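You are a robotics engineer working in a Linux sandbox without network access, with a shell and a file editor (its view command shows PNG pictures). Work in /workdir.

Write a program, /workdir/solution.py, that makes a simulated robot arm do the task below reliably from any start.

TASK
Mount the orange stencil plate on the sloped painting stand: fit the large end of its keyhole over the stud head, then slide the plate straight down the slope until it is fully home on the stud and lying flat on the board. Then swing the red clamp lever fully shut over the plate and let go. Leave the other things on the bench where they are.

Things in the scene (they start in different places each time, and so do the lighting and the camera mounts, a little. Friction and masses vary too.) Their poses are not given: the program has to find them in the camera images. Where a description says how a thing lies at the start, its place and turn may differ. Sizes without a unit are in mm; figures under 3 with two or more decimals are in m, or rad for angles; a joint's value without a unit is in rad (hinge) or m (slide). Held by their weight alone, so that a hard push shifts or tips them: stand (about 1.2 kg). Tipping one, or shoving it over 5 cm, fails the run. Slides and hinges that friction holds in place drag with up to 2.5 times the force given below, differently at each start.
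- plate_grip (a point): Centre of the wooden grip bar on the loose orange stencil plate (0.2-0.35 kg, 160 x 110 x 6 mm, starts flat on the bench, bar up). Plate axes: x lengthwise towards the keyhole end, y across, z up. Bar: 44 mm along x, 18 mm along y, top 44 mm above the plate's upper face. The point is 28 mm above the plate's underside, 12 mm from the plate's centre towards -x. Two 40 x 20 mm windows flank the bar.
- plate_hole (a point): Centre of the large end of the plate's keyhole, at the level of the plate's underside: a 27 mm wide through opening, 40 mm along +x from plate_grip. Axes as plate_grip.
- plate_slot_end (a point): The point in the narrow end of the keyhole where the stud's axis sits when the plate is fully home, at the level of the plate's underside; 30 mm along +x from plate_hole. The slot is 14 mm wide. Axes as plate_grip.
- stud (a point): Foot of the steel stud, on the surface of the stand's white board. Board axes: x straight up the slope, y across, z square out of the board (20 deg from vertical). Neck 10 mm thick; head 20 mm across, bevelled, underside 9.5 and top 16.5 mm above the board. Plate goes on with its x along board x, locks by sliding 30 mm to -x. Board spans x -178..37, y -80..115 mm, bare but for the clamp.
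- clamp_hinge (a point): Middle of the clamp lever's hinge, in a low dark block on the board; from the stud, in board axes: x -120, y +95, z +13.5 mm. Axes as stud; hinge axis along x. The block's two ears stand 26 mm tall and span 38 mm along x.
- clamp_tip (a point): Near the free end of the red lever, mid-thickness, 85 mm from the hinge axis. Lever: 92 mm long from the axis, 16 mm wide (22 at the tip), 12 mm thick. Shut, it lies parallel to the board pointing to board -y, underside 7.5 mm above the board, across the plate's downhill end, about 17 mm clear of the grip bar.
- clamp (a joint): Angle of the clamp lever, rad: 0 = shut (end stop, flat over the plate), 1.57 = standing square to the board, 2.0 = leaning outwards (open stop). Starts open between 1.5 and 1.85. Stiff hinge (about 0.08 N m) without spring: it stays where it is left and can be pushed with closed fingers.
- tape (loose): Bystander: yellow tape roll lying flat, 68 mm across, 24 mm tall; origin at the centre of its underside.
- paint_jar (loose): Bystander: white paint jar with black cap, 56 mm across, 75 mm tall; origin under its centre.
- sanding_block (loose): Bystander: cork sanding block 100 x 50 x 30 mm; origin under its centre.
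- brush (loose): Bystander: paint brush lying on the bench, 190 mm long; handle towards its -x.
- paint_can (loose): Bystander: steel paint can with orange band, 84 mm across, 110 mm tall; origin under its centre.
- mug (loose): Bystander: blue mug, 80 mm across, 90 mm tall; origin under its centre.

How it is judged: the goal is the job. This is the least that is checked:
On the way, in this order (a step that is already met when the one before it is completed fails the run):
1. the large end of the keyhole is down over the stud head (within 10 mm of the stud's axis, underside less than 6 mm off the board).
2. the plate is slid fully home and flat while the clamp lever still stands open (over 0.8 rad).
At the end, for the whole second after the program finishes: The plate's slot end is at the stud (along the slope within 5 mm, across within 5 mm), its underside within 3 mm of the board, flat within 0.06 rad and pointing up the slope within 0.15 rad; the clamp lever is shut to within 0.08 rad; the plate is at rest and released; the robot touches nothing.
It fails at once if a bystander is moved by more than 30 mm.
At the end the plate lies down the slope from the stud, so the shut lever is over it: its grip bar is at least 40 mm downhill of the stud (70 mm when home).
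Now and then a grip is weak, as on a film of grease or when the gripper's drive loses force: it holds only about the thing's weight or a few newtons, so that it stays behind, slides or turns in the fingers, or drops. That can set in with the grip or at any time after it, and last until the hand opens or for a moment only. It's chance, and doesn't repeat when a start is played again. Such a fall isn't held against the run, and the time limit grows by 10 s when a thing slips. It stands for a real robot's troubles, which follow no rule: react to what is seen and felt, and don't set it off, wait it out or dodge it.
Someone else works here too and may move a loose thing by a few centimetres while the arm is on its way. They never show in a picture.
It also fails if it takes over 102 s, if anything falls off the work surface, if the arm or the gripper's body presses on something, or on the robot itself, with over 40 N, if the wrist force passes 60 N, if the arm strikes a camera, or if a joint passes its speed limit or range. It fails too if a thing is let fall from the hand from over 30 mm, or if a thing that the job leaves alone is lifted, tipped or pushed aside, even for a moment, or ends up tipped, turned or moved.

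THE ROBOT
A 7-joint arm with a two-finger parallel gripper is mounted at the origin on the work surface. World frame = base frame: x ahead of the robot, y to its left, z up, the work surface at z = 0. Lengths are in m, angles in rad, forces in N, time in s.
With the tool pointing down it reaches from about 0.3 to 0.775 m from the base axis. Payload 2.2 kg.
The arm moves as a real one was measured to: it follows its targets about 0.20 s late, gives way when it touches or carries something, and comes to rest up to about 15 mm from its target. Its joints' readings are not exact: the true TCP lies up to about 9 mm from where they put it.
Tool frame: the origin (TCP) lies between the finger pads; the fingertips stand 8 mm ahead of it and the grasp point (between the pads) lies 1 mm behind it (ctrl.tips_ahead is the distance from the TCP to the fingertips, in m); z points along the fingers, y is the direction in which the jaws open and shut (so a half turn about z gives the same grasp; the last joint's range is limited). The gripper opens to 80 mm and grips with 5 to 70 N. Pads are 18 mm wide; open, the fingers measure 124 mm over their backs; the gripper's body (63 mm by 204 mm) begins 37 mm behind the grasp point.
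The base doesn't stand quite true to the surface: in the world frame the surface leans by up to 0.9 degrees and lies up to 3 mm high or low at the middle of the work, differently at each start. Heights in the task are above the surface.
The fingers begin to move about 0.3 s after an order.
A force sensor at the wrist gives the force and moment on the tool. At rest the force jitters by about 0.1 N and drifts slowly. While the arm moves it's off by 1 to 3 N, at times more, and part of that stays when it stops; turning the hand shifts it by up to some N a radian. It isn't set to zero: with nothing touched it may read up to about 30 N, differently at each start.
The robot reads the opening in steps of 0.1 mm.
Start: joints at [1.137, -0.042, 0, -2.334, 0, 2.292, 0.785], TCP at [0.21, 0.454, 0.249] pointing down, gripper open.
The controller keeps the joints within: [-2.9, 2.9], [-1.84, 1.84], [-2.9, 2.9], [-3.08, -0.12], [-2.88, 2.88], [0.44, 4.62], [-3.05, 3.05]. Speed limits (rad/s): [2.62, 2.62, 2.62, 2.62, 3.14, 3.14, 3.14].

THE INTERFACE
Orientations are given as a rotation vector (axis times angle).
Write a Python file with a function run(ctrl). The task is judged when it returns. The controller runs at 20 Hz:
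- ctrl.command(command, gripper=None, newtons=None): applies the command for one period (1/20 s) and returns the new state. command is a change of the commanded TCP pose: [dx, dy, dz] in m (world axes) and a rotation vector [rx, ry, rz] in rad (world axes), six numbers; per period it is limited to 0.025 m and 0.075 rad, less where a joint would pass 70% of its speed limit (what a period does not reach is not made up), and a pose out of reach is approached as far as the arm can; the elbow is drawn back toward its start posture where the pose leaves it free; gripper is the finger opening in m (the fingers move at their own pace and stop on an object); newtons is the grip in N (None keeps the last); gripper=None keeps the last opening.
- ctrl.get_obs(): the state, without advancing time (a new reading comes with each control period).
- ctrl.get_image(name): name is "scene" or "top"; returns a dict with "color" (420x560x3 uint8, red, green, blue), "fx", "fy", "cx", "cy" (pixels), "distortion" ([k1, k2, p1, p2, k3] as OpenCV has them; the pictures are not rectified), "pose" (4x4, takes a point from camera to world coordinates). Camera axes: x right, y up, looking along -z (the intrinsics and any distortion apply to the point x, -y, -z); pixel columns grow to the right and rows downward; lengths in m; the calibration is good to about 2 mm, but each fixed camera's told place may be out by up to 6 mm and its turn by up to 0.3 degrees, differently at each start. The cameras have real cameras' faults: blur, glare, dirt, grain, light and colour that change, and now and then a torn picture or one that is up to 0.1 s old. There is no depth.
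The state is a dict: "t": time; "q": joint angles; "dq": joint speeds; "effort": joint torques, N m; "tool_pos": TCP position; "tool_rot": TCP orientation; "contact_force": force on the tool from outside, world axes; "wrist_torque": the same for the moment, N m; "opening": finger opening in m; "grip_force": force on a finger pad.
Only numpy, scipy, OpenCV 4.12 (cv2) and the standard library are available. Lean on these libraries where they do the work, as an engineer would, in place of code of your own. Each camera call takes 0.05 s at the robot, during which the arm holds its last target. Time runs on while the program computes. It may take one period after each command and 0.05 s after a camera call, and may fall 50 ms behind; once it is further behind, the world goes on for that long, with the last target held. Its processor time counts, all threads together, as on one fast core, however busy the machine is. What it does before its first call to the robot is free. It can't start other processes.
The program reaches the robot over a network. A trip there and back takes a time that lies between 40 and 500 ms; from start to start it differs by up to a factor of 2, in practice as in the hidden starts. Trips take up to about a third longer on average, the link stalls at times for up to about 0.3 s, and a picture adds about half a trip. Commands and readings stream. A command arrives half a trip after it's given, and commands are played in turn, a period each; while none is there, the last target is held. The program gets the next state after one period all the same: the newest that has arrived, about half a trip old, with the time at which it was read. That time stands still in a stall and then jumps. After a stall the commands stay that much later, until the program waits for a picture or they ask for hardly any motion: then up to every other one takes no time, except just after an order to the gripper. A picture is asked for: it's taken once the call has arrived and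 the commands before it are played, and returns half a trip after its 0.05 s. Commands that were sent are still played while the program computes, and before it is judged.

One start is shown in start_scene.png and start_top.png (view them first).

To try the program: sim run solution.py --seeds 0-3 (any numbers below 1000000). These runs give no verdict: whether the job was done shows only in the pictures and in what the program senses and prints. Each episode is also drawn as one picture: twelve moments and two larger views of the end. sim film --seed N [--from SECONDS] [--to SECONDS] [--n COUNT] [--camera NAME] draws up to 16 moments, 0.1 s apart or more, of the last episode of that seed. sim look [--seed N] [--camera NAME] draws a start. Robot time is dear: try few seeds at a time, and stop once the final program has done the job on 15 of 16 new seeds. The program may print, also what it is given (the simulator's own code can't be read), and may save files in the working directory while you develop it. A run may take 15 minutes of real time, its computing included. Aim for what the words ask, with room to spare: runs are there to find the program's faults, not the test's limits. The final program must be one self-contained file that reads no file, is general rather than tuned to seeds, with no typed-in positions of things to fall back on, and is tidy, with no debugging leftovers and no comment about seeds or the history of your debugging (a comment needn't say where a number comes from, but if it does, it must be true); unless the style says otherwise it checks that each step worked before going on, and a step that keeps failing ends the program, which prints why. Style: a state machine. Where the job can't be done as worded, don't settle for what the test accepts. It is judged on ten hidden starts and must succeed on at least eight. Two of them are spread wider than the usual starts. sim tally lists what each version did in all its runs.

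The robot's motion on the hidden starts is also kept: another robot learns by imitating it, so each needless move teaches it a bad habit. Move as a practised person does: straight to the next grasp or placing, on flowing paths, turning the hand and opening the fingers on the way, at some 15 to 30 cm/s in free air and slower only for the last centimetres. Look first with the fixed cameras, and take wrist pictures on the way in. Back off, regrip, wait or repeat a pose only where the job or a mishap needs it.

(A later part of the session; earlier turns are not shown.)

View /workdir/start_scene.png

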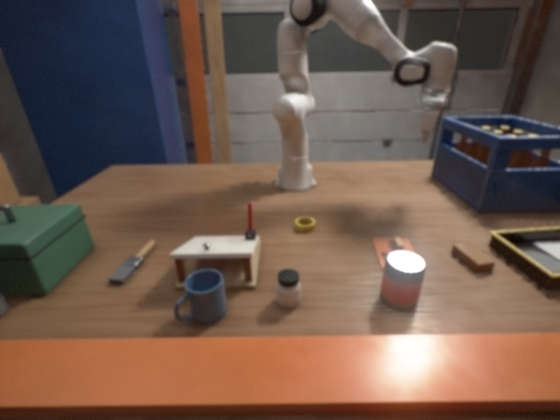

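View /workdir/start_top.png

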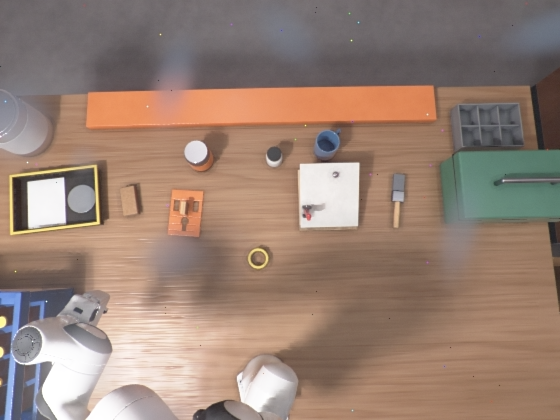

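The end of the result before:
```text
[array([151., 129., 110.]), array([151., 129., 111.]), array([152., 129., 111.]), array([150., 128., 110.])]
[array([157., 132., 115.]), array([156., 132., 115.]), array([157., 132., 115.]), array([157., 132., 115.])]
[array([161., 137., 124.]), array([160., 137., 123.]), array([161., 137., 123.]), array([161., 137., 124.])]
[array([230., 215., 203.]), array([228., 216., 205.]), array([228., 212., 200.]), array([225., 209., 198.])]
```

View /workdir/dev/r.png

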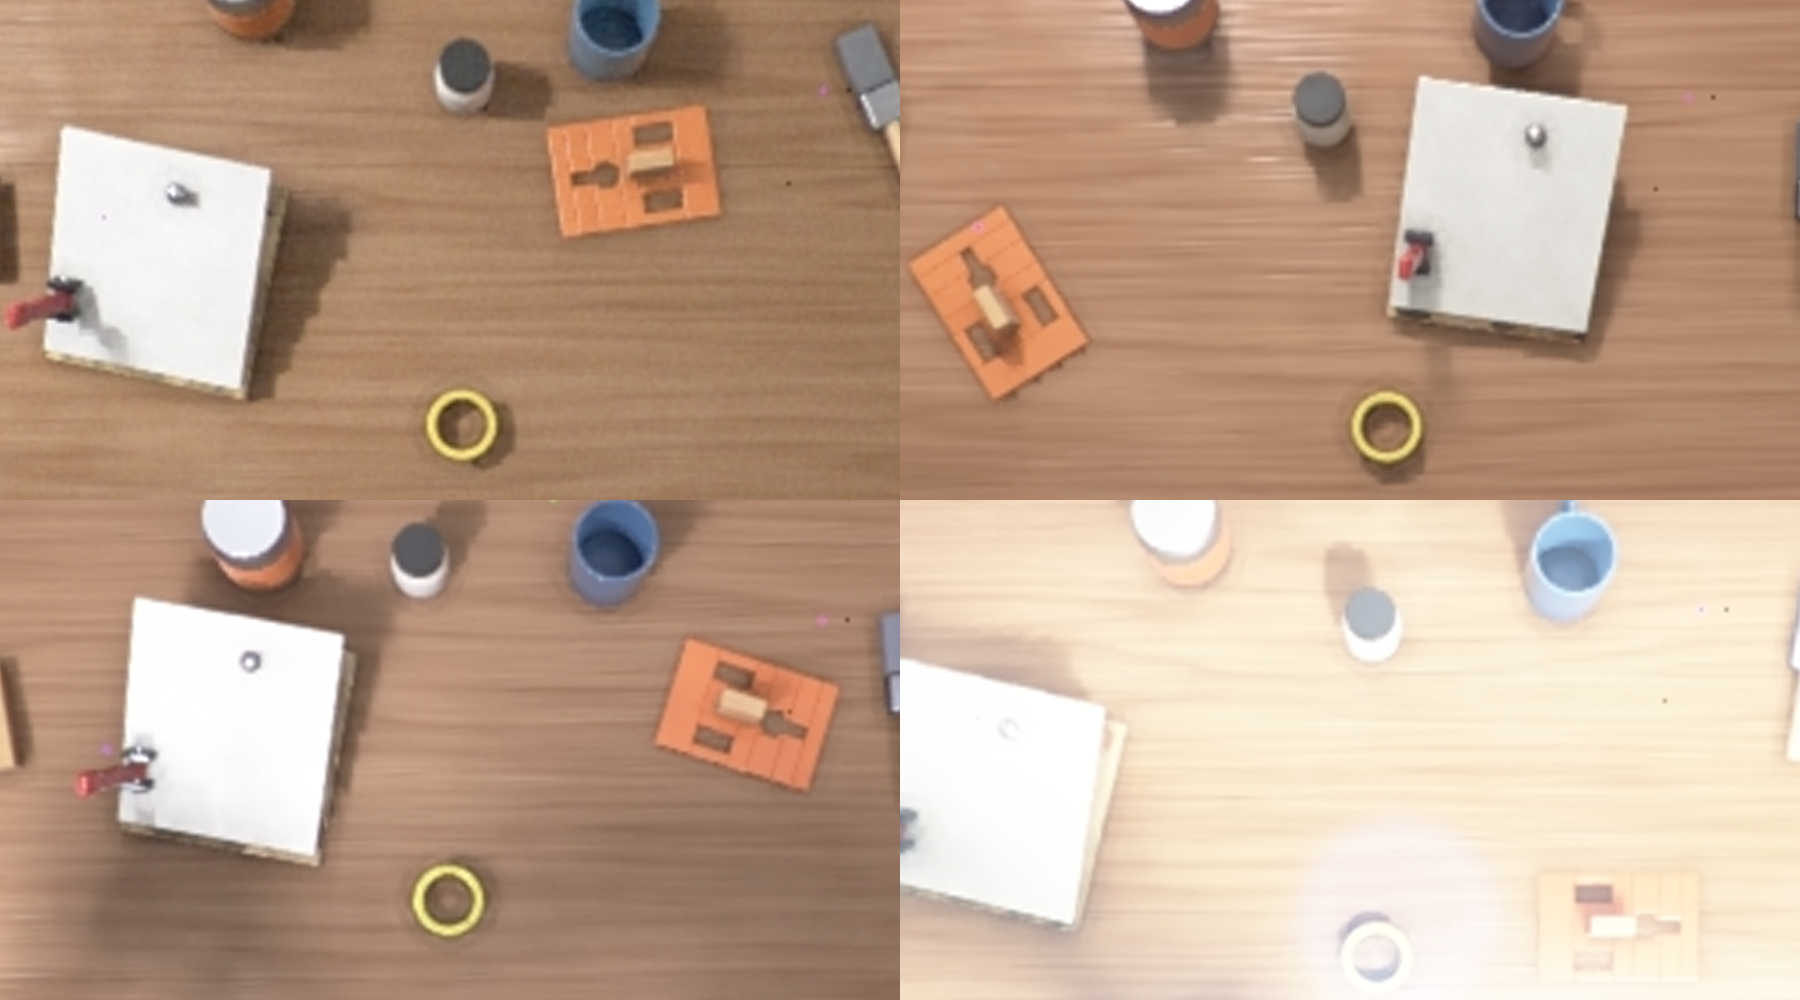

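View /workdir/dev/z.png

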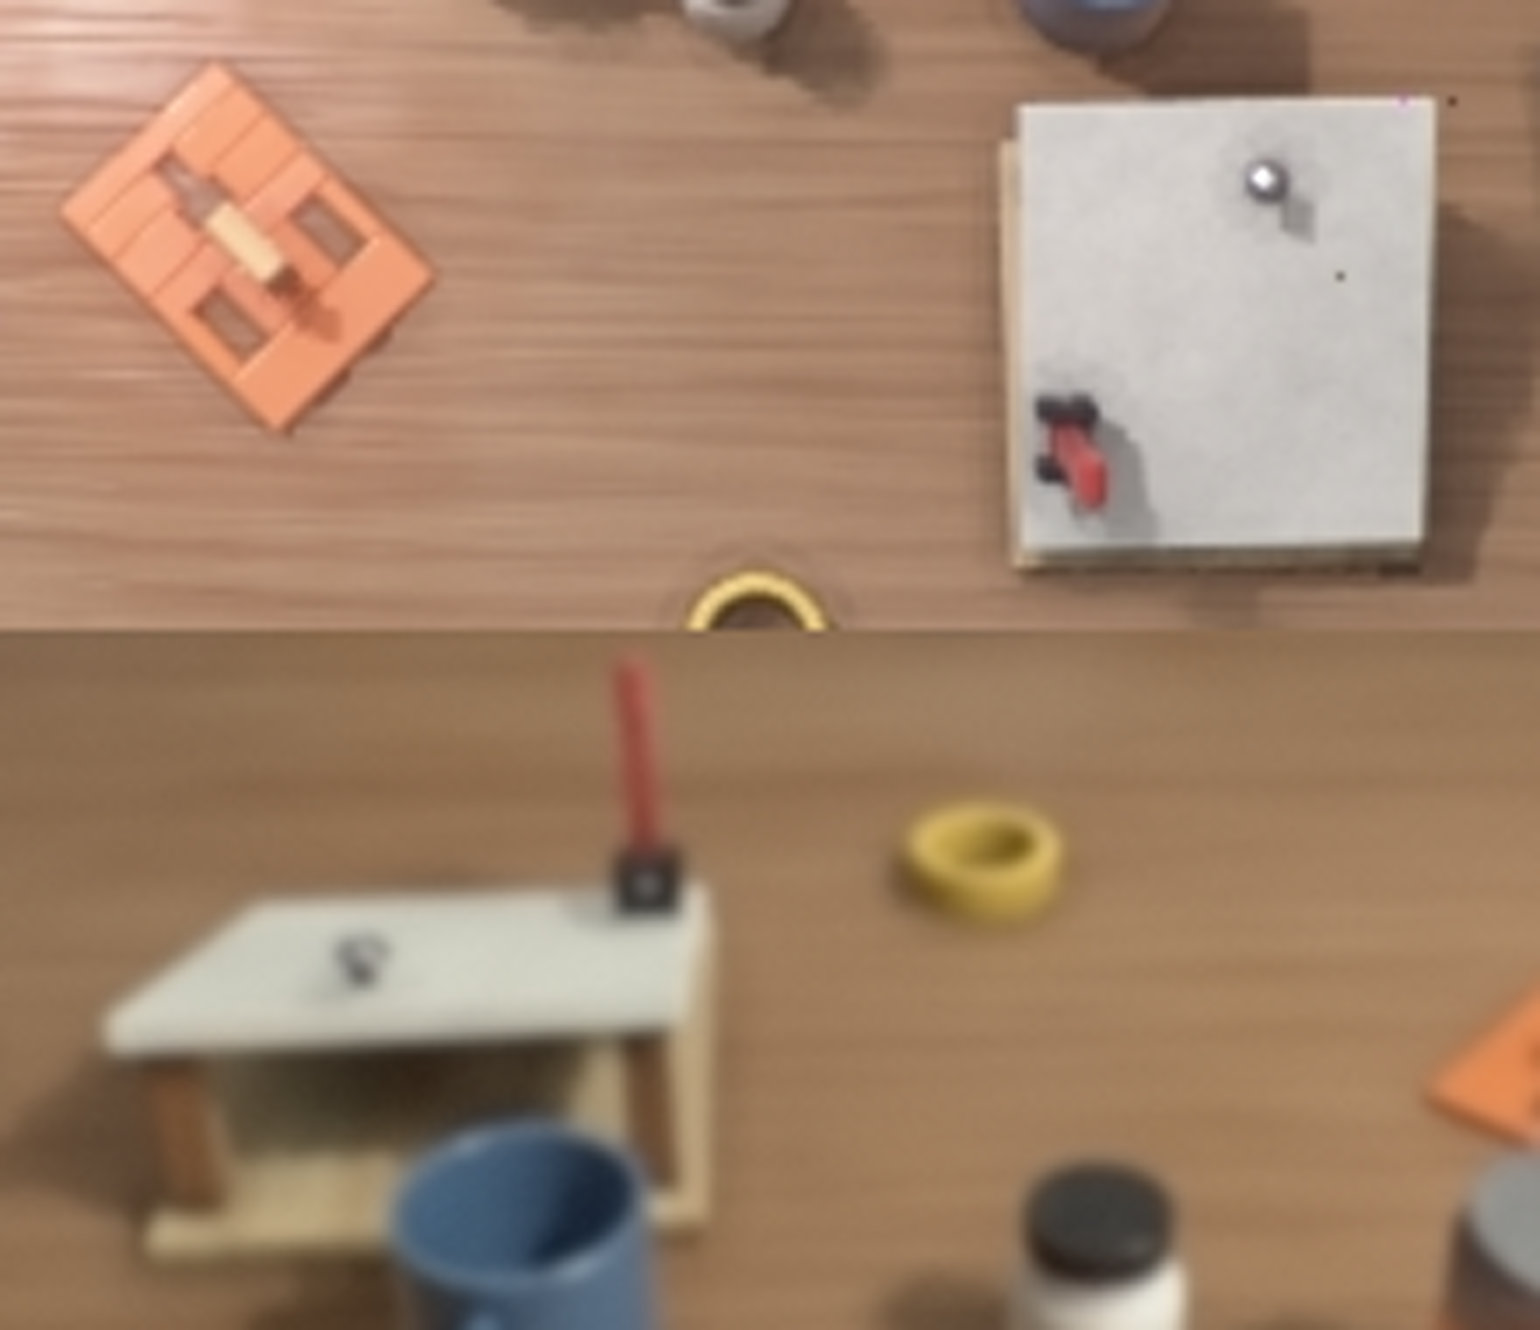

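```bash
cd /workdir; cat > dev/arm.py <<'E'
import pickle, time, numpy as np
from scipy.spatial.transform import Rotation as Ro
def run(ctrl):
    o=ctrl.get_obs(); st={'p':o['tool_pos'].copy(),'R':Ro.from_rotvec(o['tool_rot'])}; log=[]
    def step(p,R,**k):
        o=ctrl.command(np.r_[p-st['p'],(R*st['R'].inv()).as_rotvec()],**k); st['p']=p;st['R']=R
        log.append((p,R.as_rotvec(),o)); return o
    def move(p,R,T,hold=0,**k):
        p0,R0=st['p'],st['R'];w=(R*R0.inv()).as_rotvec();n=int(T*20);p=np.array(p)
        for i in range(1,n+1):
            s=i/n;s=s**3*(10-15*s+6*s*s);step(p0+s*(p-p0),Ro.from_rotvec(w*s)*R0,**k)
        for i in range(int(hold*20)):step(p,R)
    D=Ro.from_rotvec([np.pi,0,0]);Tl=Ro.from_rotvec([0,-.349,0])*D
    move([.55,.15,.22],Tl,2.5,1.2)
    for d in ([.004,0,0],[0,.004,0],[0,-.008,0],[-.008,0,0],[0,0,-.02]):
        move(st['p']+d,Tl,.4,.8)
    move([.36,.14,.03],D,2,.8,gripper=0.0)
    f0=log[-1][2]['contact_force']
    for i in range(120):
        o=step(st['p']+[0,0,-.0007],D)
        if o['contact_force'][2]-f0[2]>12:break
    move(st['p'],D,.1,.7)
    move(st['p']+[0,0,.05],D,.8,.6)
    pickle.dump(log,open('/workdir/data/a_%d.pkl'%(time.time()*1000),'wb'))
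E
sim run dev/arm.py --seeds 0-1; python -c "import matplotlib"; cat > dev/plot.py <<'E'
import numpy as np,cv2
def plot(panels,fn,W=1700,H=260):
    out=[]
    for name,t,Y in panels:
        Y=np.asarray(Y).reshape(len(t),-1);im=np.full((H,W,3),255,np.uint8);lo,hi=np.nanmin(Y),np.nanmax(Y);hi+=1e-9
        fy=lambda y:H-10-(y-lo)/(hi-lo)*(H-30);fx=lambda x:50+(x-t[0])/(t[-1]-t[0])*(W-60)
        st=10**np.floor(np.log10((hi-lo)/2));st*= 1 if (hi-lo)/st<10 else 2
        for y in np.arange(np.ceil(lo/st)*st,hi,st):
            cv2.line(im,(50,int(fy(y))),(W,int(fy(y))),(220,)*3);cv2.putText(im,'%.3g'%y,(0,int(fy(y))),0,.4,(0,0,0))
        for x in np.arange(np.ceil(t[0]),t[-1]):
            cv2.line(im,(int(fx(x)),0),(int(fx(x)),H),(220,)*3);cv2.putText(im,'%d'%x,(int(fx(x)),H-2),0,.4,(0,0,0))
        for k in range(Y.shape[1]):
            cv2.polylines(im,[np.stack([fx(t),fy(Y[:,k])],1).astype(np.int32)],False,[(0,0,255),(0,160,0),(255,0,0),(0,0,0),(200,0,200),(0,180,200),(120,120,120)][k],1,cv2.LINE_AA)
        cv2.putText(im,name,(60,14),0,.5,(0,0,0));out.append(im)
    cv2.imwrite(fn,np.vstack(out))
E
cat > dev/pa.py <<'E'
import pickle,glob,sys;sys.path.insert(0,'dev')
from plot import *
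from scipy.spatial.transform import Rotation as Ro
P=[]
for f in sorted(glob.glob('data/a_*'))[-2:]:
    L=pickle.load(open(f,'rb'));t=np.arange(len(L))*.05
    p=np.array([l[0] for l in L]);g=lambda k:np.array([l[2][k] for l in L])
    e=(g('tool_pos')-p)*1e3
    er=(Ro.from_rotvec(g('tool_rot'))*Ro.from_rotvec([l[1] for l in L]).inv()).as_rotvec()*57.3
    P+=[('pos err',t,e.clip(-20,20)),('rot err',t,er.clip(-3,3)),('F',t,g('contact_force')-g('contact_force')[0]),('M',t,g('wrist_torque')-g('wrist_torque')[0])]
    print((g('t')-t).round(2)[::15]); print(g('tool_pos')[-45].round(4))
    for i in (73,97,121,145,169,193): print(p[i].round(4),g('tool_pos')[i].round(4))
plot(P,'dev/p.png',H=230)
E
python dev/pa.py
```

View /workdir/dev/p.png

```text
seed 0: ran (18.55 s)
  peaks (forces smoothed over 0.04 s; joint_speed as a share of its limit): {'wrist_N': 18.84, 'joint_speed': 0.18}
seed 1: ran (18.62 s)
  peaks (forces smoothed over 0.04 s; joint_speed as a share of its limit): {'wrist_N': 18.63, 'joint_speed': 0.18}
seed 0 drawn, picture: /workdir/pics/film_16_0.png
seed 1 drawn, picture: /workdir/pics/film_16_1.png
2 run
[ 0.   -0.08 -0.06 -0.08 -0.06 -0.06 -0.07 -0.08 -0.06 -0.05 -0.07 -0.07
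 -0.06 -0.06 -0.07 -0.06 -0.06 -0.07 -0.07 -0.06 -0.06 -0.05 -0.1 ]
[0.3567 0.138  0.0151]
[0.55 0.15 0.22] [0.5431 0.148  0.2189]
[0.554 0.15  0.22 ] [0.5471 0.1483 0.2191]
[0.554 0.154 0.22 ] [0.5473 0.1522 0.2192]
[0.554 0.146 0.22 ] [0.5491 0.1454 0.2191]
[0.546 0.146 0.22 ] [0.5482 0.1464 0.2183]
[0.546 0.146 0.2  ] [0.5448 0.1456 0.1994]
[ 0.   -0.06 -0.06 -0.05 -0.05 -0.05 -0.08 -0.07 -0.05 -0.06 -0.06 -0.07
 -0.06 -0.06 -0.07 -0.07 -0.07 -0.06 -0.07 -0.07 -0.06 -0.06 -0.07]
[0.3558 0.1381 0.0129]
[0.55 0.15 0.22] [0.5431 0.148  0.2189]
[0.554 0.15  0.22 ] [0.5471 0.1483 0.2191]
[0.554 0.154 0.22 ] [0.5473 0.1522 0.2192]
[0.554 0.146 0.22 ] [0.5491 0.1455 0.2191]
[0.546 0.146 0.22 ] [0.5482 0.1465 0.2183]
[0.546 0.146 0.2  ] [0.5448 0.1456 0.1994]
Traceback (most recent call last):
  File "<string>", line 1, in <module>
    import matplotlib
ModuleNotFoundError: No module named 'matplotlib'
```

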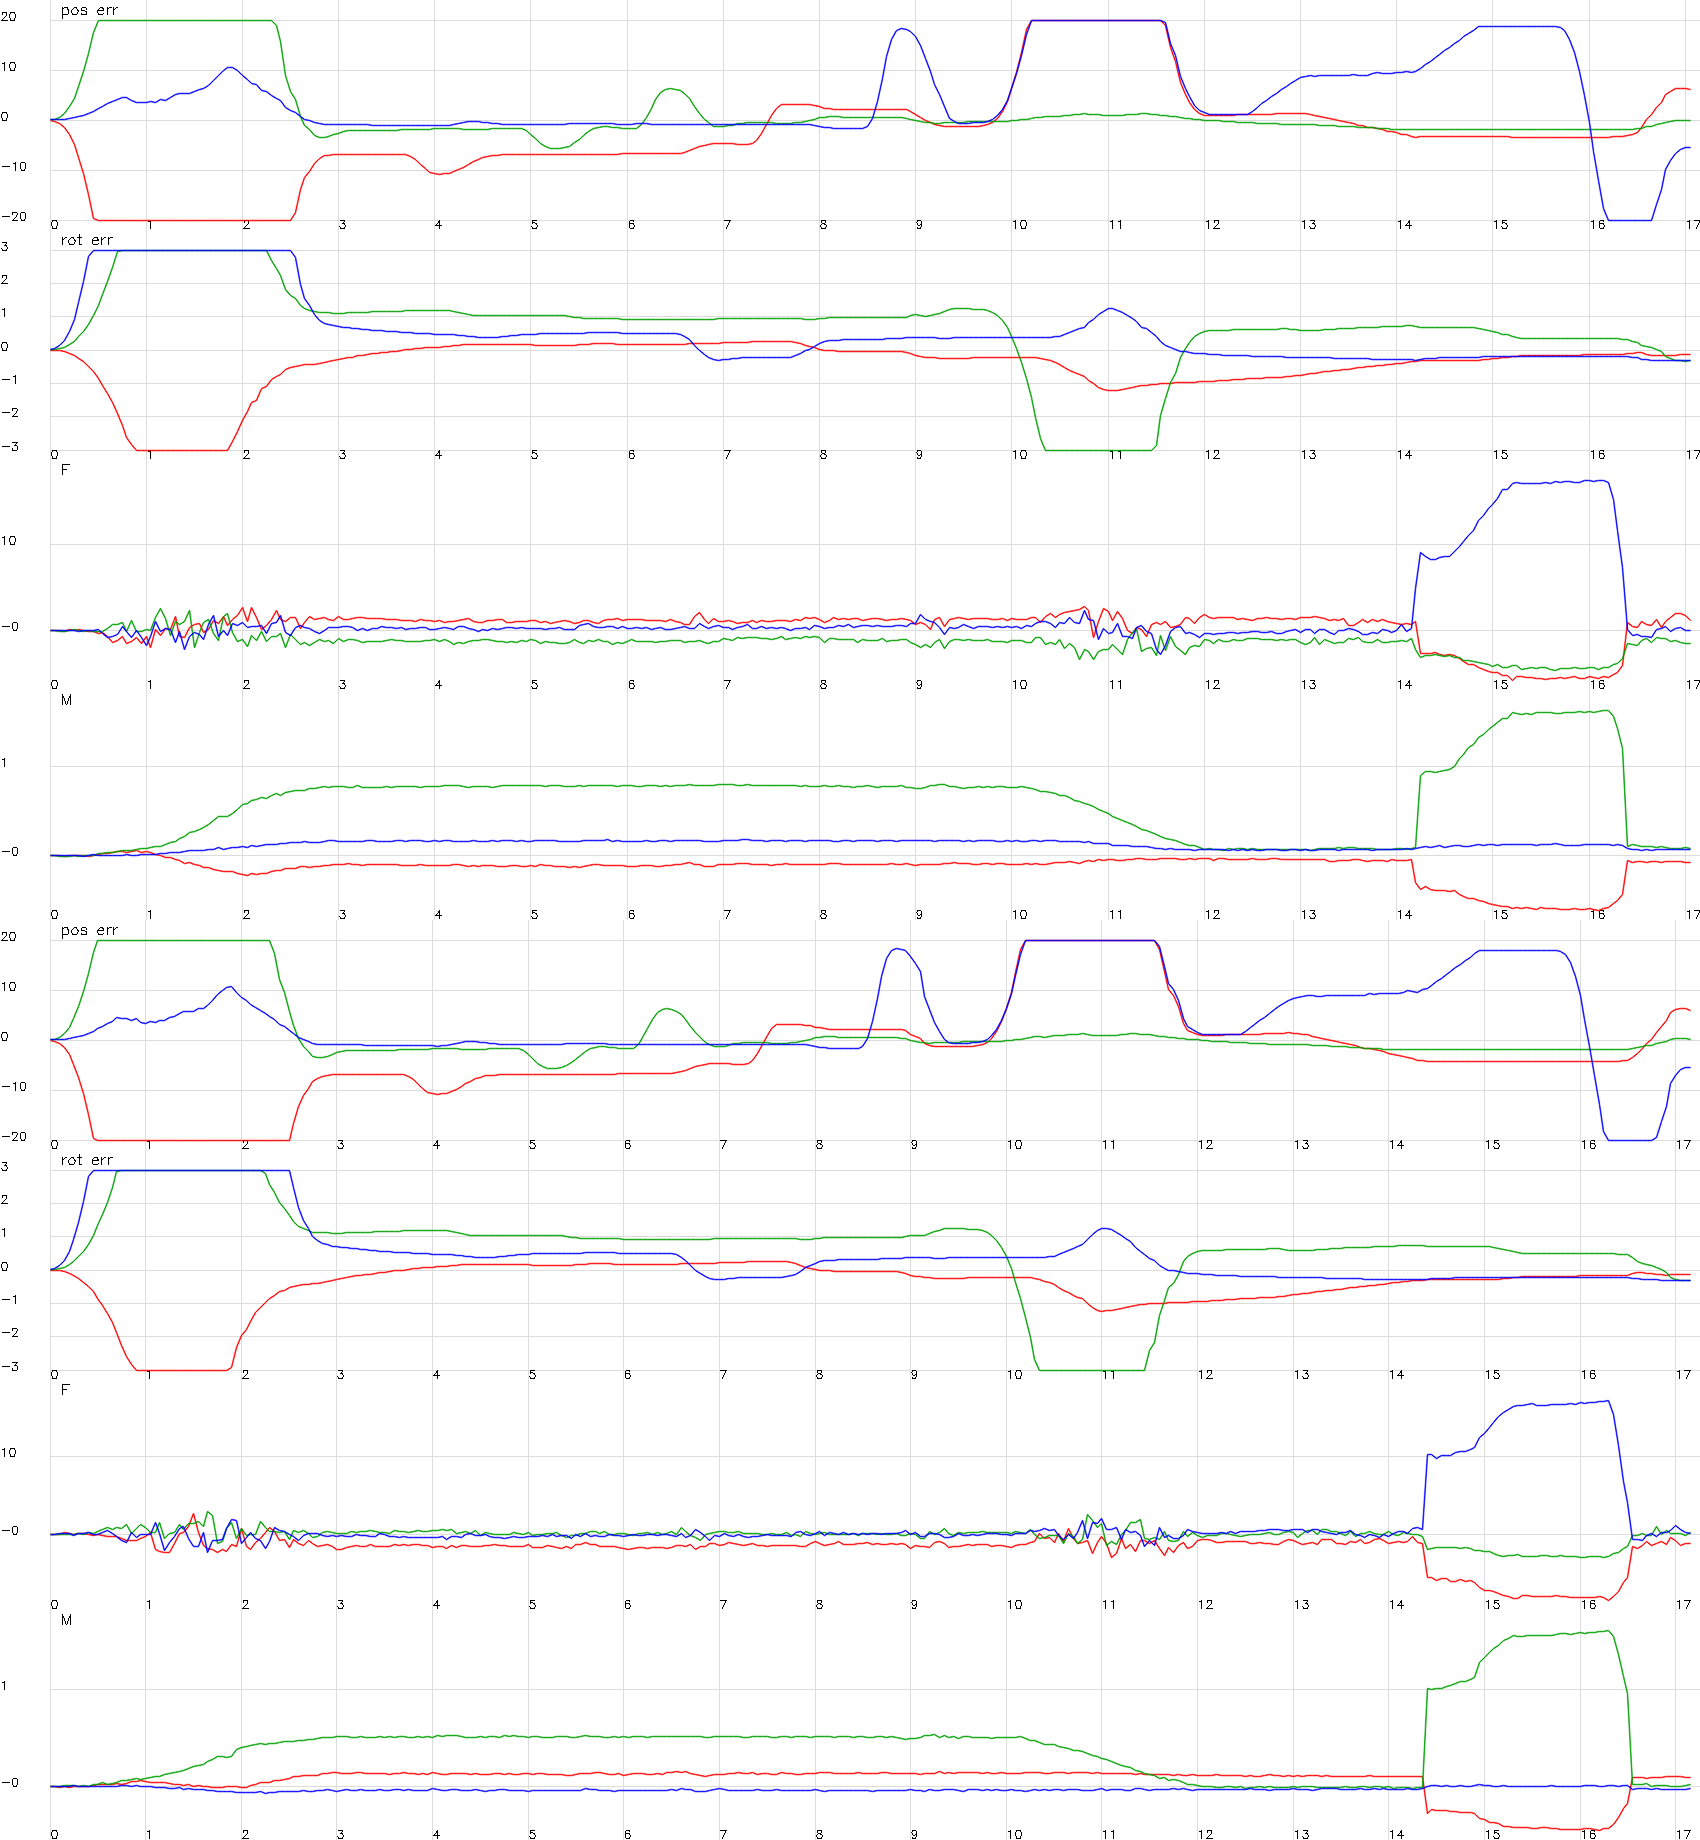

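```bash
cd /workdir; cat > dev/kin.py <<'E'
import numpy as np
from scipy.spatial.transform import Rotation as Ro
DH=[(0,.333,0),(0,0,-np.pi/2),(0,.316,np.pi/2),(.0825,0,np.pi/2),(-.0825,.384,-np.pi/2),(0,0,np.pi/2),(.088,0,np.pi/2)]
def fk(q,L=.2104):
    T=np.eye(4);Z=[];O=[]
    for (a,d,al),t in zip(DH,q):
        ca,sa,c,s=np.cos(al),np.sin(al),np.cos(t),np.sin(t)
        T=T@np.array([[c,-s,0,a],[s*ca,c*ca,-sa,-sa*d],[s*sa,c*sa,ca,ca*d],[0,0,0,1]]);Z.append(T[:3,2]);O.append(T[:3,3])
    p=T[:3,3]+L*T[:3,2];Z=np.array(Z);O=np.array(O)
    return p,T[:3,:3]@Ro.from_rotvec([0,0,-np.pi/4]).as_matrix(),np.vstack([np.cross(Z,p-O).T,Z.T])
E
cat > dev/id.py <<'E'
import pickle,glob,sys;sys.path.insert(0,'dev')
from plot import *;from kin import *
L=pickle.load(open(sorted(glob.glob('data/a_*'))[0],'rb'))
for i in (0,80,250):
    o=L[i][2];p,R,J=fk(o['q']);print(p-o['tool_pos'],(Ro.from_matrix(R).inv()*Ro.from_rotvec(o['tool_rot'])).as_rotvec(),o['q'].round(2))
t=np.arange(len(L))*.05;g=lambda k:np.array([l[2][k] for l in L])
q=g('q');E=[]
# command in joint space
q0=q[0].copy();qc=q0.copy();QC=[]
for l in L:
    for k in range(3):
        p,R,J=fk(qc);e=np.r_[l[0]-p,(Ro.from_rotvec(l[1])*Ro.from_matrix(R).inv()).as_rotvec()];qc=qc+np.linalg.pinv(J)@e
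    # choose null-space so that q3 matches reading 8 steps later
    n=np.linalg.svd(J)[2][-1];i=min(len(QC)+8,len(q)-1);qc=qc+n*(q[i,2]-qc[2])/n[2];QC.append(qc)
QC=np.array(QC);d=np.roll(QC,8,0);d[:8]=QC[0]
plot([('j%d err mrad, dq'%(j+1),t,np.c_[((q-d)[:,j]*1e3).clip(-30,30),(g('dq')[:,j]*200).clip(-30,30)]) for j in range(7)]+[('q3',t,q[:,2])],'dev/p.png',H=230)
E
python dev/id.py
```

View /workdir/dev/p.png

View /workdir/pics/film_16_0.png

```text
[-2.34496894e-07 -4.97548238e-07  7.99999811e-04] [2.10069592e-15 2.04616055e-16 1.15670658e-06] [ 1.14 -0.04  0.   -2.33 -0.    2.29  0.79]
[-2.57823329e-04 -3.34739650e-06  7.57308343e-04] [ 1.57968257e-15 -4.98082478e-16  1.15670658e-06] [ 0.47  0.09 -0.2  -2.38 -0.18  2.78  1.21]
[8.60284367e-06 1.19476834e-05 7.99864516e-04] [ 1.29550301e-15 -5.33651086e-16  1.15670658e-06] [ 0.33  0.29  0.02 -2.72 -0.11  2.99  1.24]
```

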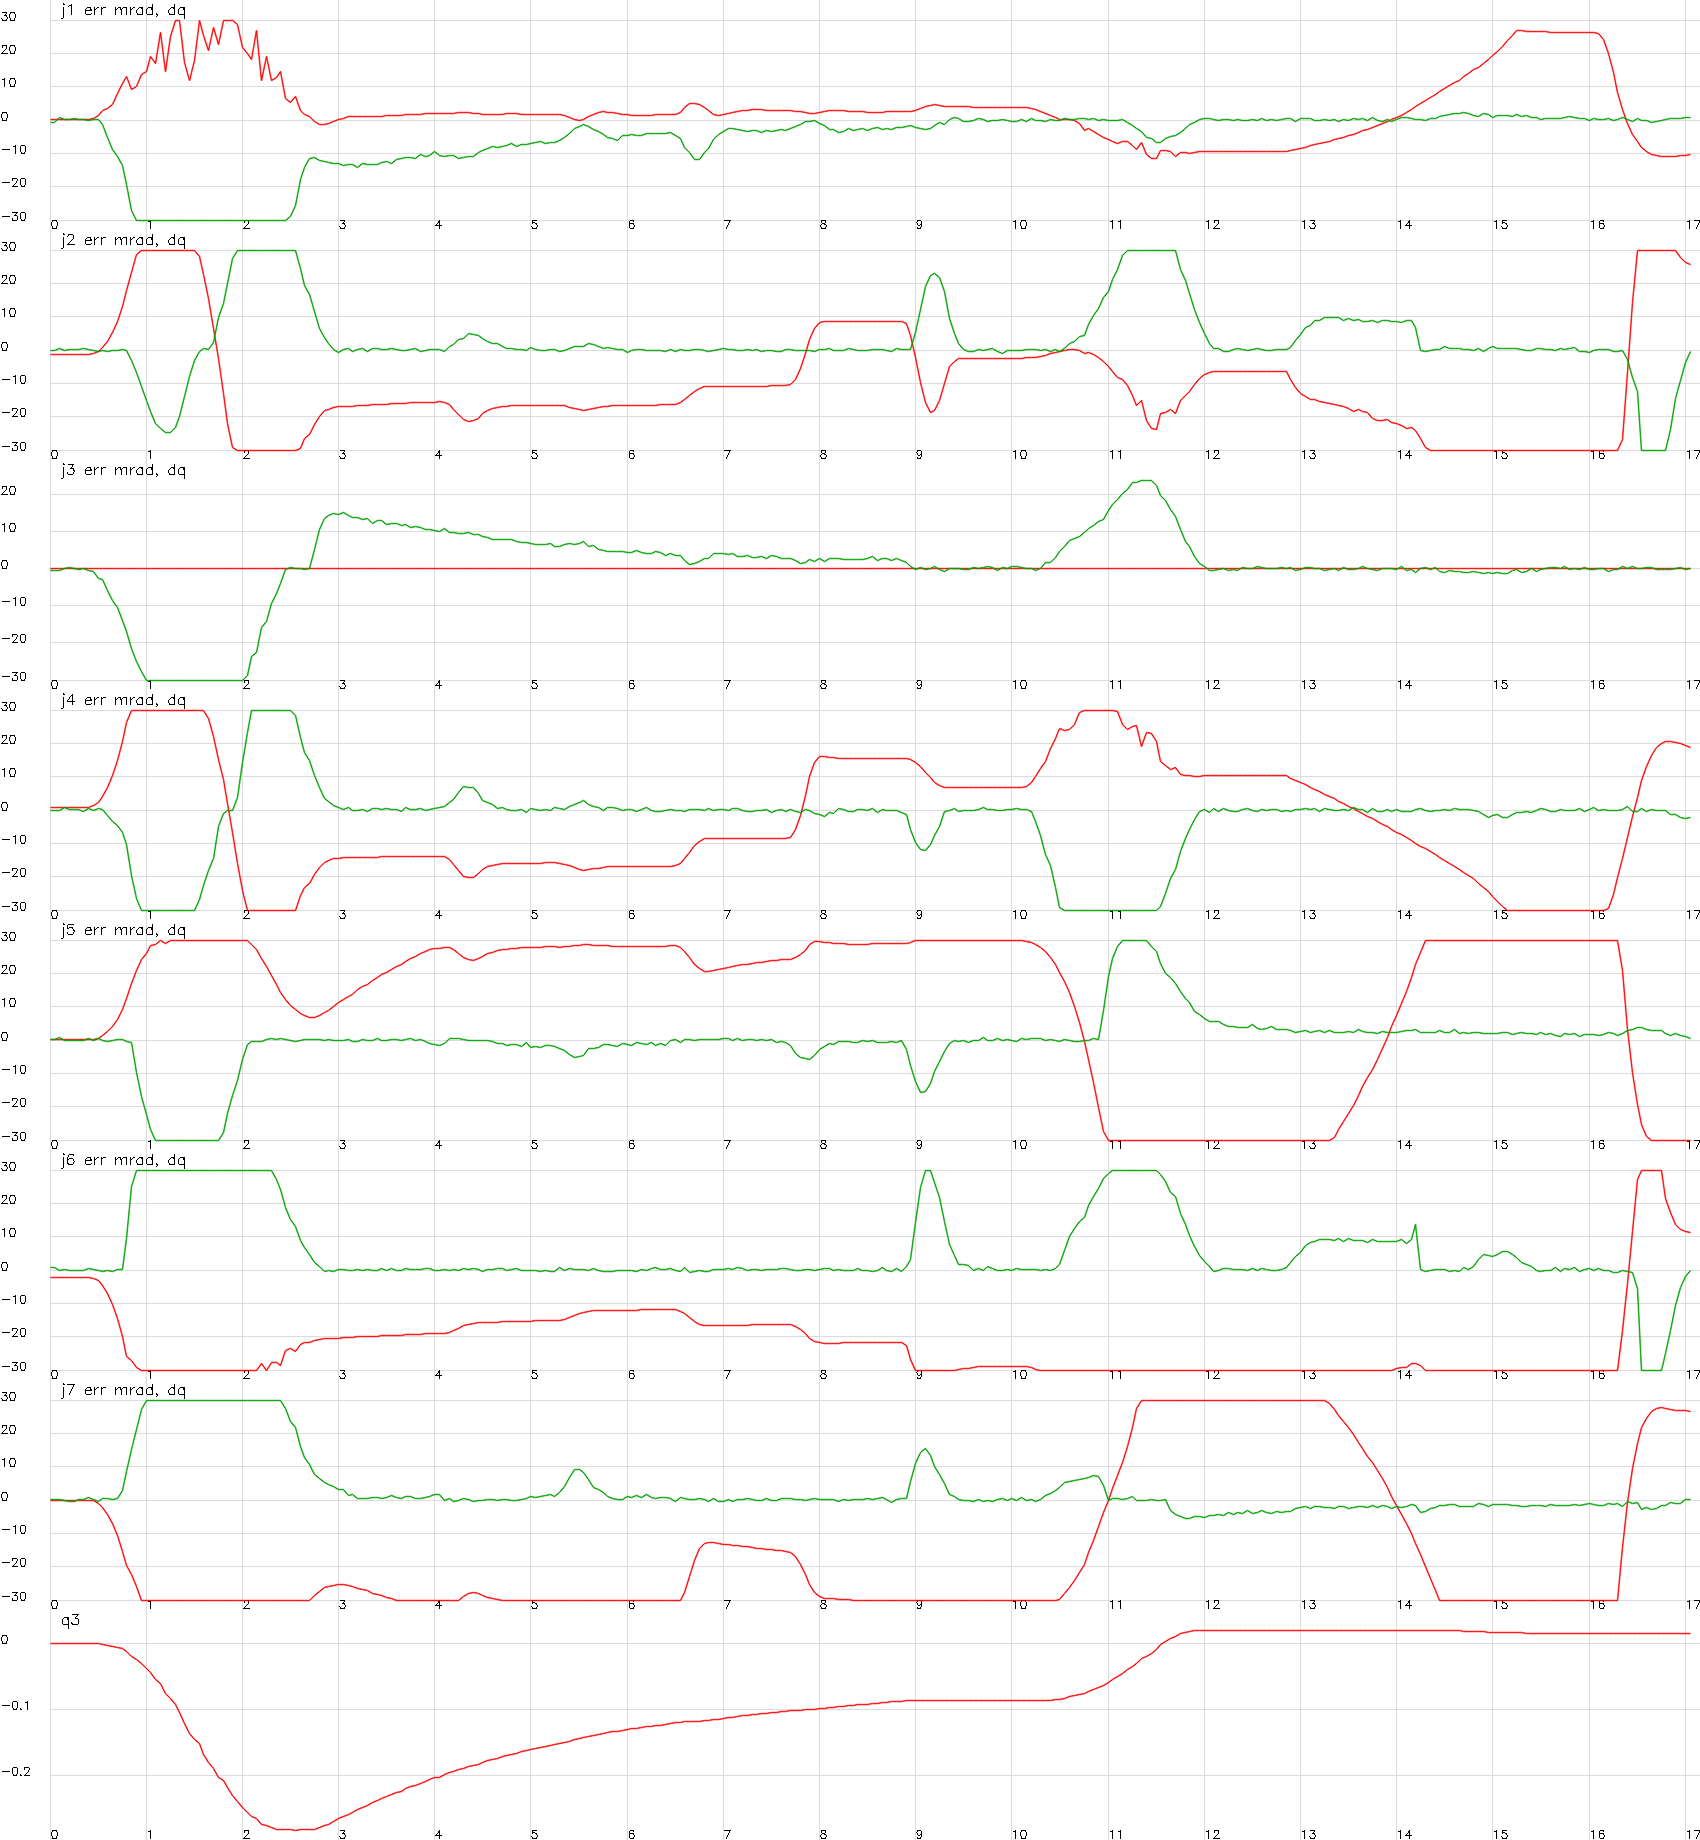

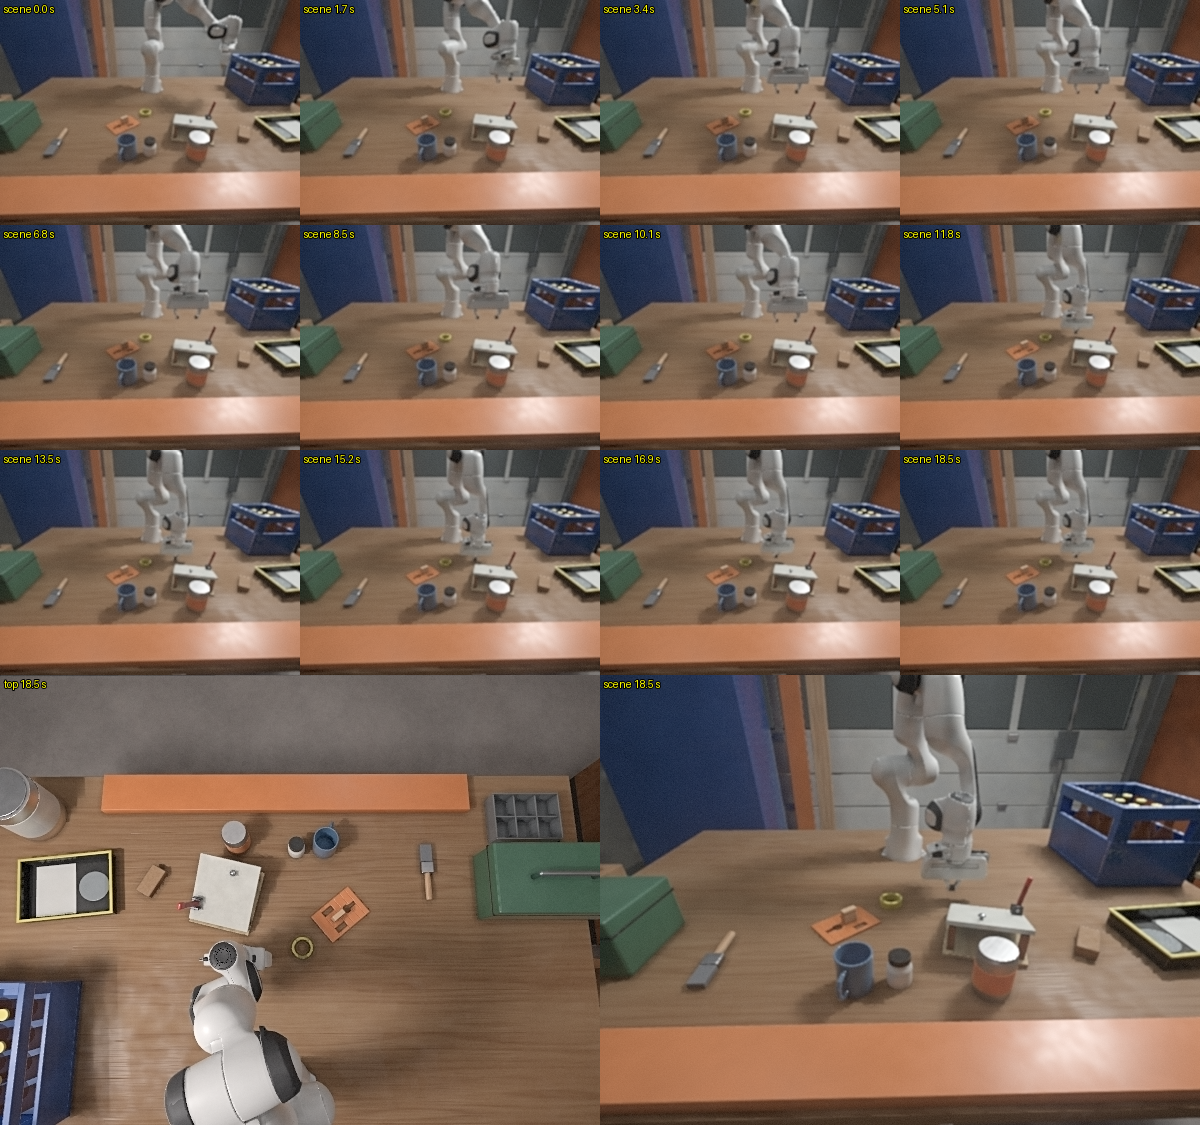

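```bash
cd /workdir; sed -i 's/L=.2104/L=.2096/' dev/kin.py; cat > dev/id2.py <<'E'
import pickle,glob,sys;sys.path.insert(0,'dev')
from plot import *;from kin import *
from scipy.optimize import least_squares
L=pickle.load(open(sorted(glob.glob('data/a_*'))[0],'rb'))[:283]
t=np.arange(len(L))*.05;g=lambda k:np.array([l[2][k] for l in L])
q=g('q');to=g('t');Q0=np.array([1.137,-.042,0,-2.334,0,2.292,.785])
from functools import lru_cache
@lru_cache
def cmd(kn):
    qc=q[0].copy();QC=[]
    for l in L:
        J=fk(qc)[2];qc=qc+(np.eye(7)-np.linalg.pinv(J)@J)@(Q0-qc)*kn
        for k in range(2):
            p,R,J=fk(qc);e=np.r_[l[0]-p,(Ro.from_rotvec(l[1])*Ro.from_matrix(R).inv()).as_rotvec()];qc=qc+np.linalg.pinv(J)@e
        QC.append(qc)
    return np.array(QC)
JJ=[fk(x)[2] for x in q]
Kq=np.array([40,30,50,25,35,25,10.]);Kx=np.array([750]*3+[15]*3);Dq=np.array([4,6,5,5,3,2,1.]);Dx=np.array([37]*3+[2]*3)
def sim(x):
    f=x[:7];QC=cmd(x[7]);y=q[0].copy();Y=[];v=np.zeros(7)
    for i in range(len(L)):
        J=JJ[i];K=np.diag(Kq)+J.T@np.diag(Kx*np.repeat(x[10:12],3))@J;D=(np.diag(Dq)+J.T@np.diag(Dx)@J)*x[8]
        qc=np.array([np.interp(t[i]-x[9],t,QC[:,j]) for j in range(7)])
        A=D+K*.05;b=K@(qc-y)
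        for it in range(12):
            for j in range(7):
                r=b[j]-A[j]@v+A[j,j]*v[j];v[j]=np.sign(r)*max(abs(r)-f[j],0)/A[j,j]
        y=y+v*.05;Y.append(y)
    return np.array(Y)
def res(x):
    Y=sim(x);E=np.array([J@d for J,d in zip(JJ,Y-q)]);return np.c_[E[:,:3]*1e3,E[:,3:]*200,(Y-q)[:,2]*100]
r=least_squares(lambda x:res(x).ravel(),[1,1,1,1,.5,.5,.5,.025,1,.28,1,1],diff_step=1e-2,loss='soft_l1',max_nfev=15,x_scale=[1]*7+[.02,1,.1,1,1])
print(r.x.round(3));R=res(r.x);print(R.std(0))
plot([('pos',t,R[:,:3]),('rot',t,R[:,3:6]),('q3',t,R[:,6])],'dev/p.png')
E
time python dev/id2.py
```

View /workdir/dev/p.png

```text
[-0.343  1.107 -0.503  1.111  0.529  0.993  0.216 -0.008  0.442  0.411
  0.671  0.801]
[1.30894357 1.06684331 0.94328106 0.84438367 0.9407269  1.10752493
 9.1168059 ]
/workdir/dev/id2.py:27: RuntimeWarning: overflow encountered in scalar divide
  r=b[j]-A[j]@v+A[j,j]*v[j];v[j]=np.sign(r)*max(abs(r)-f[j],0)/A[j,j]
/workdir/dev/id2.py:27: RuntimeWarning: invalid value encountered in matmul
  r=b[j]-A[j]@v+A[j,j]*v[j];v[j]=np.sign(r)*max(abs(r)-f[j],0)/A[j,j]

real	0m15.922s
user	0m18.352s
sys	0m0.114s
```

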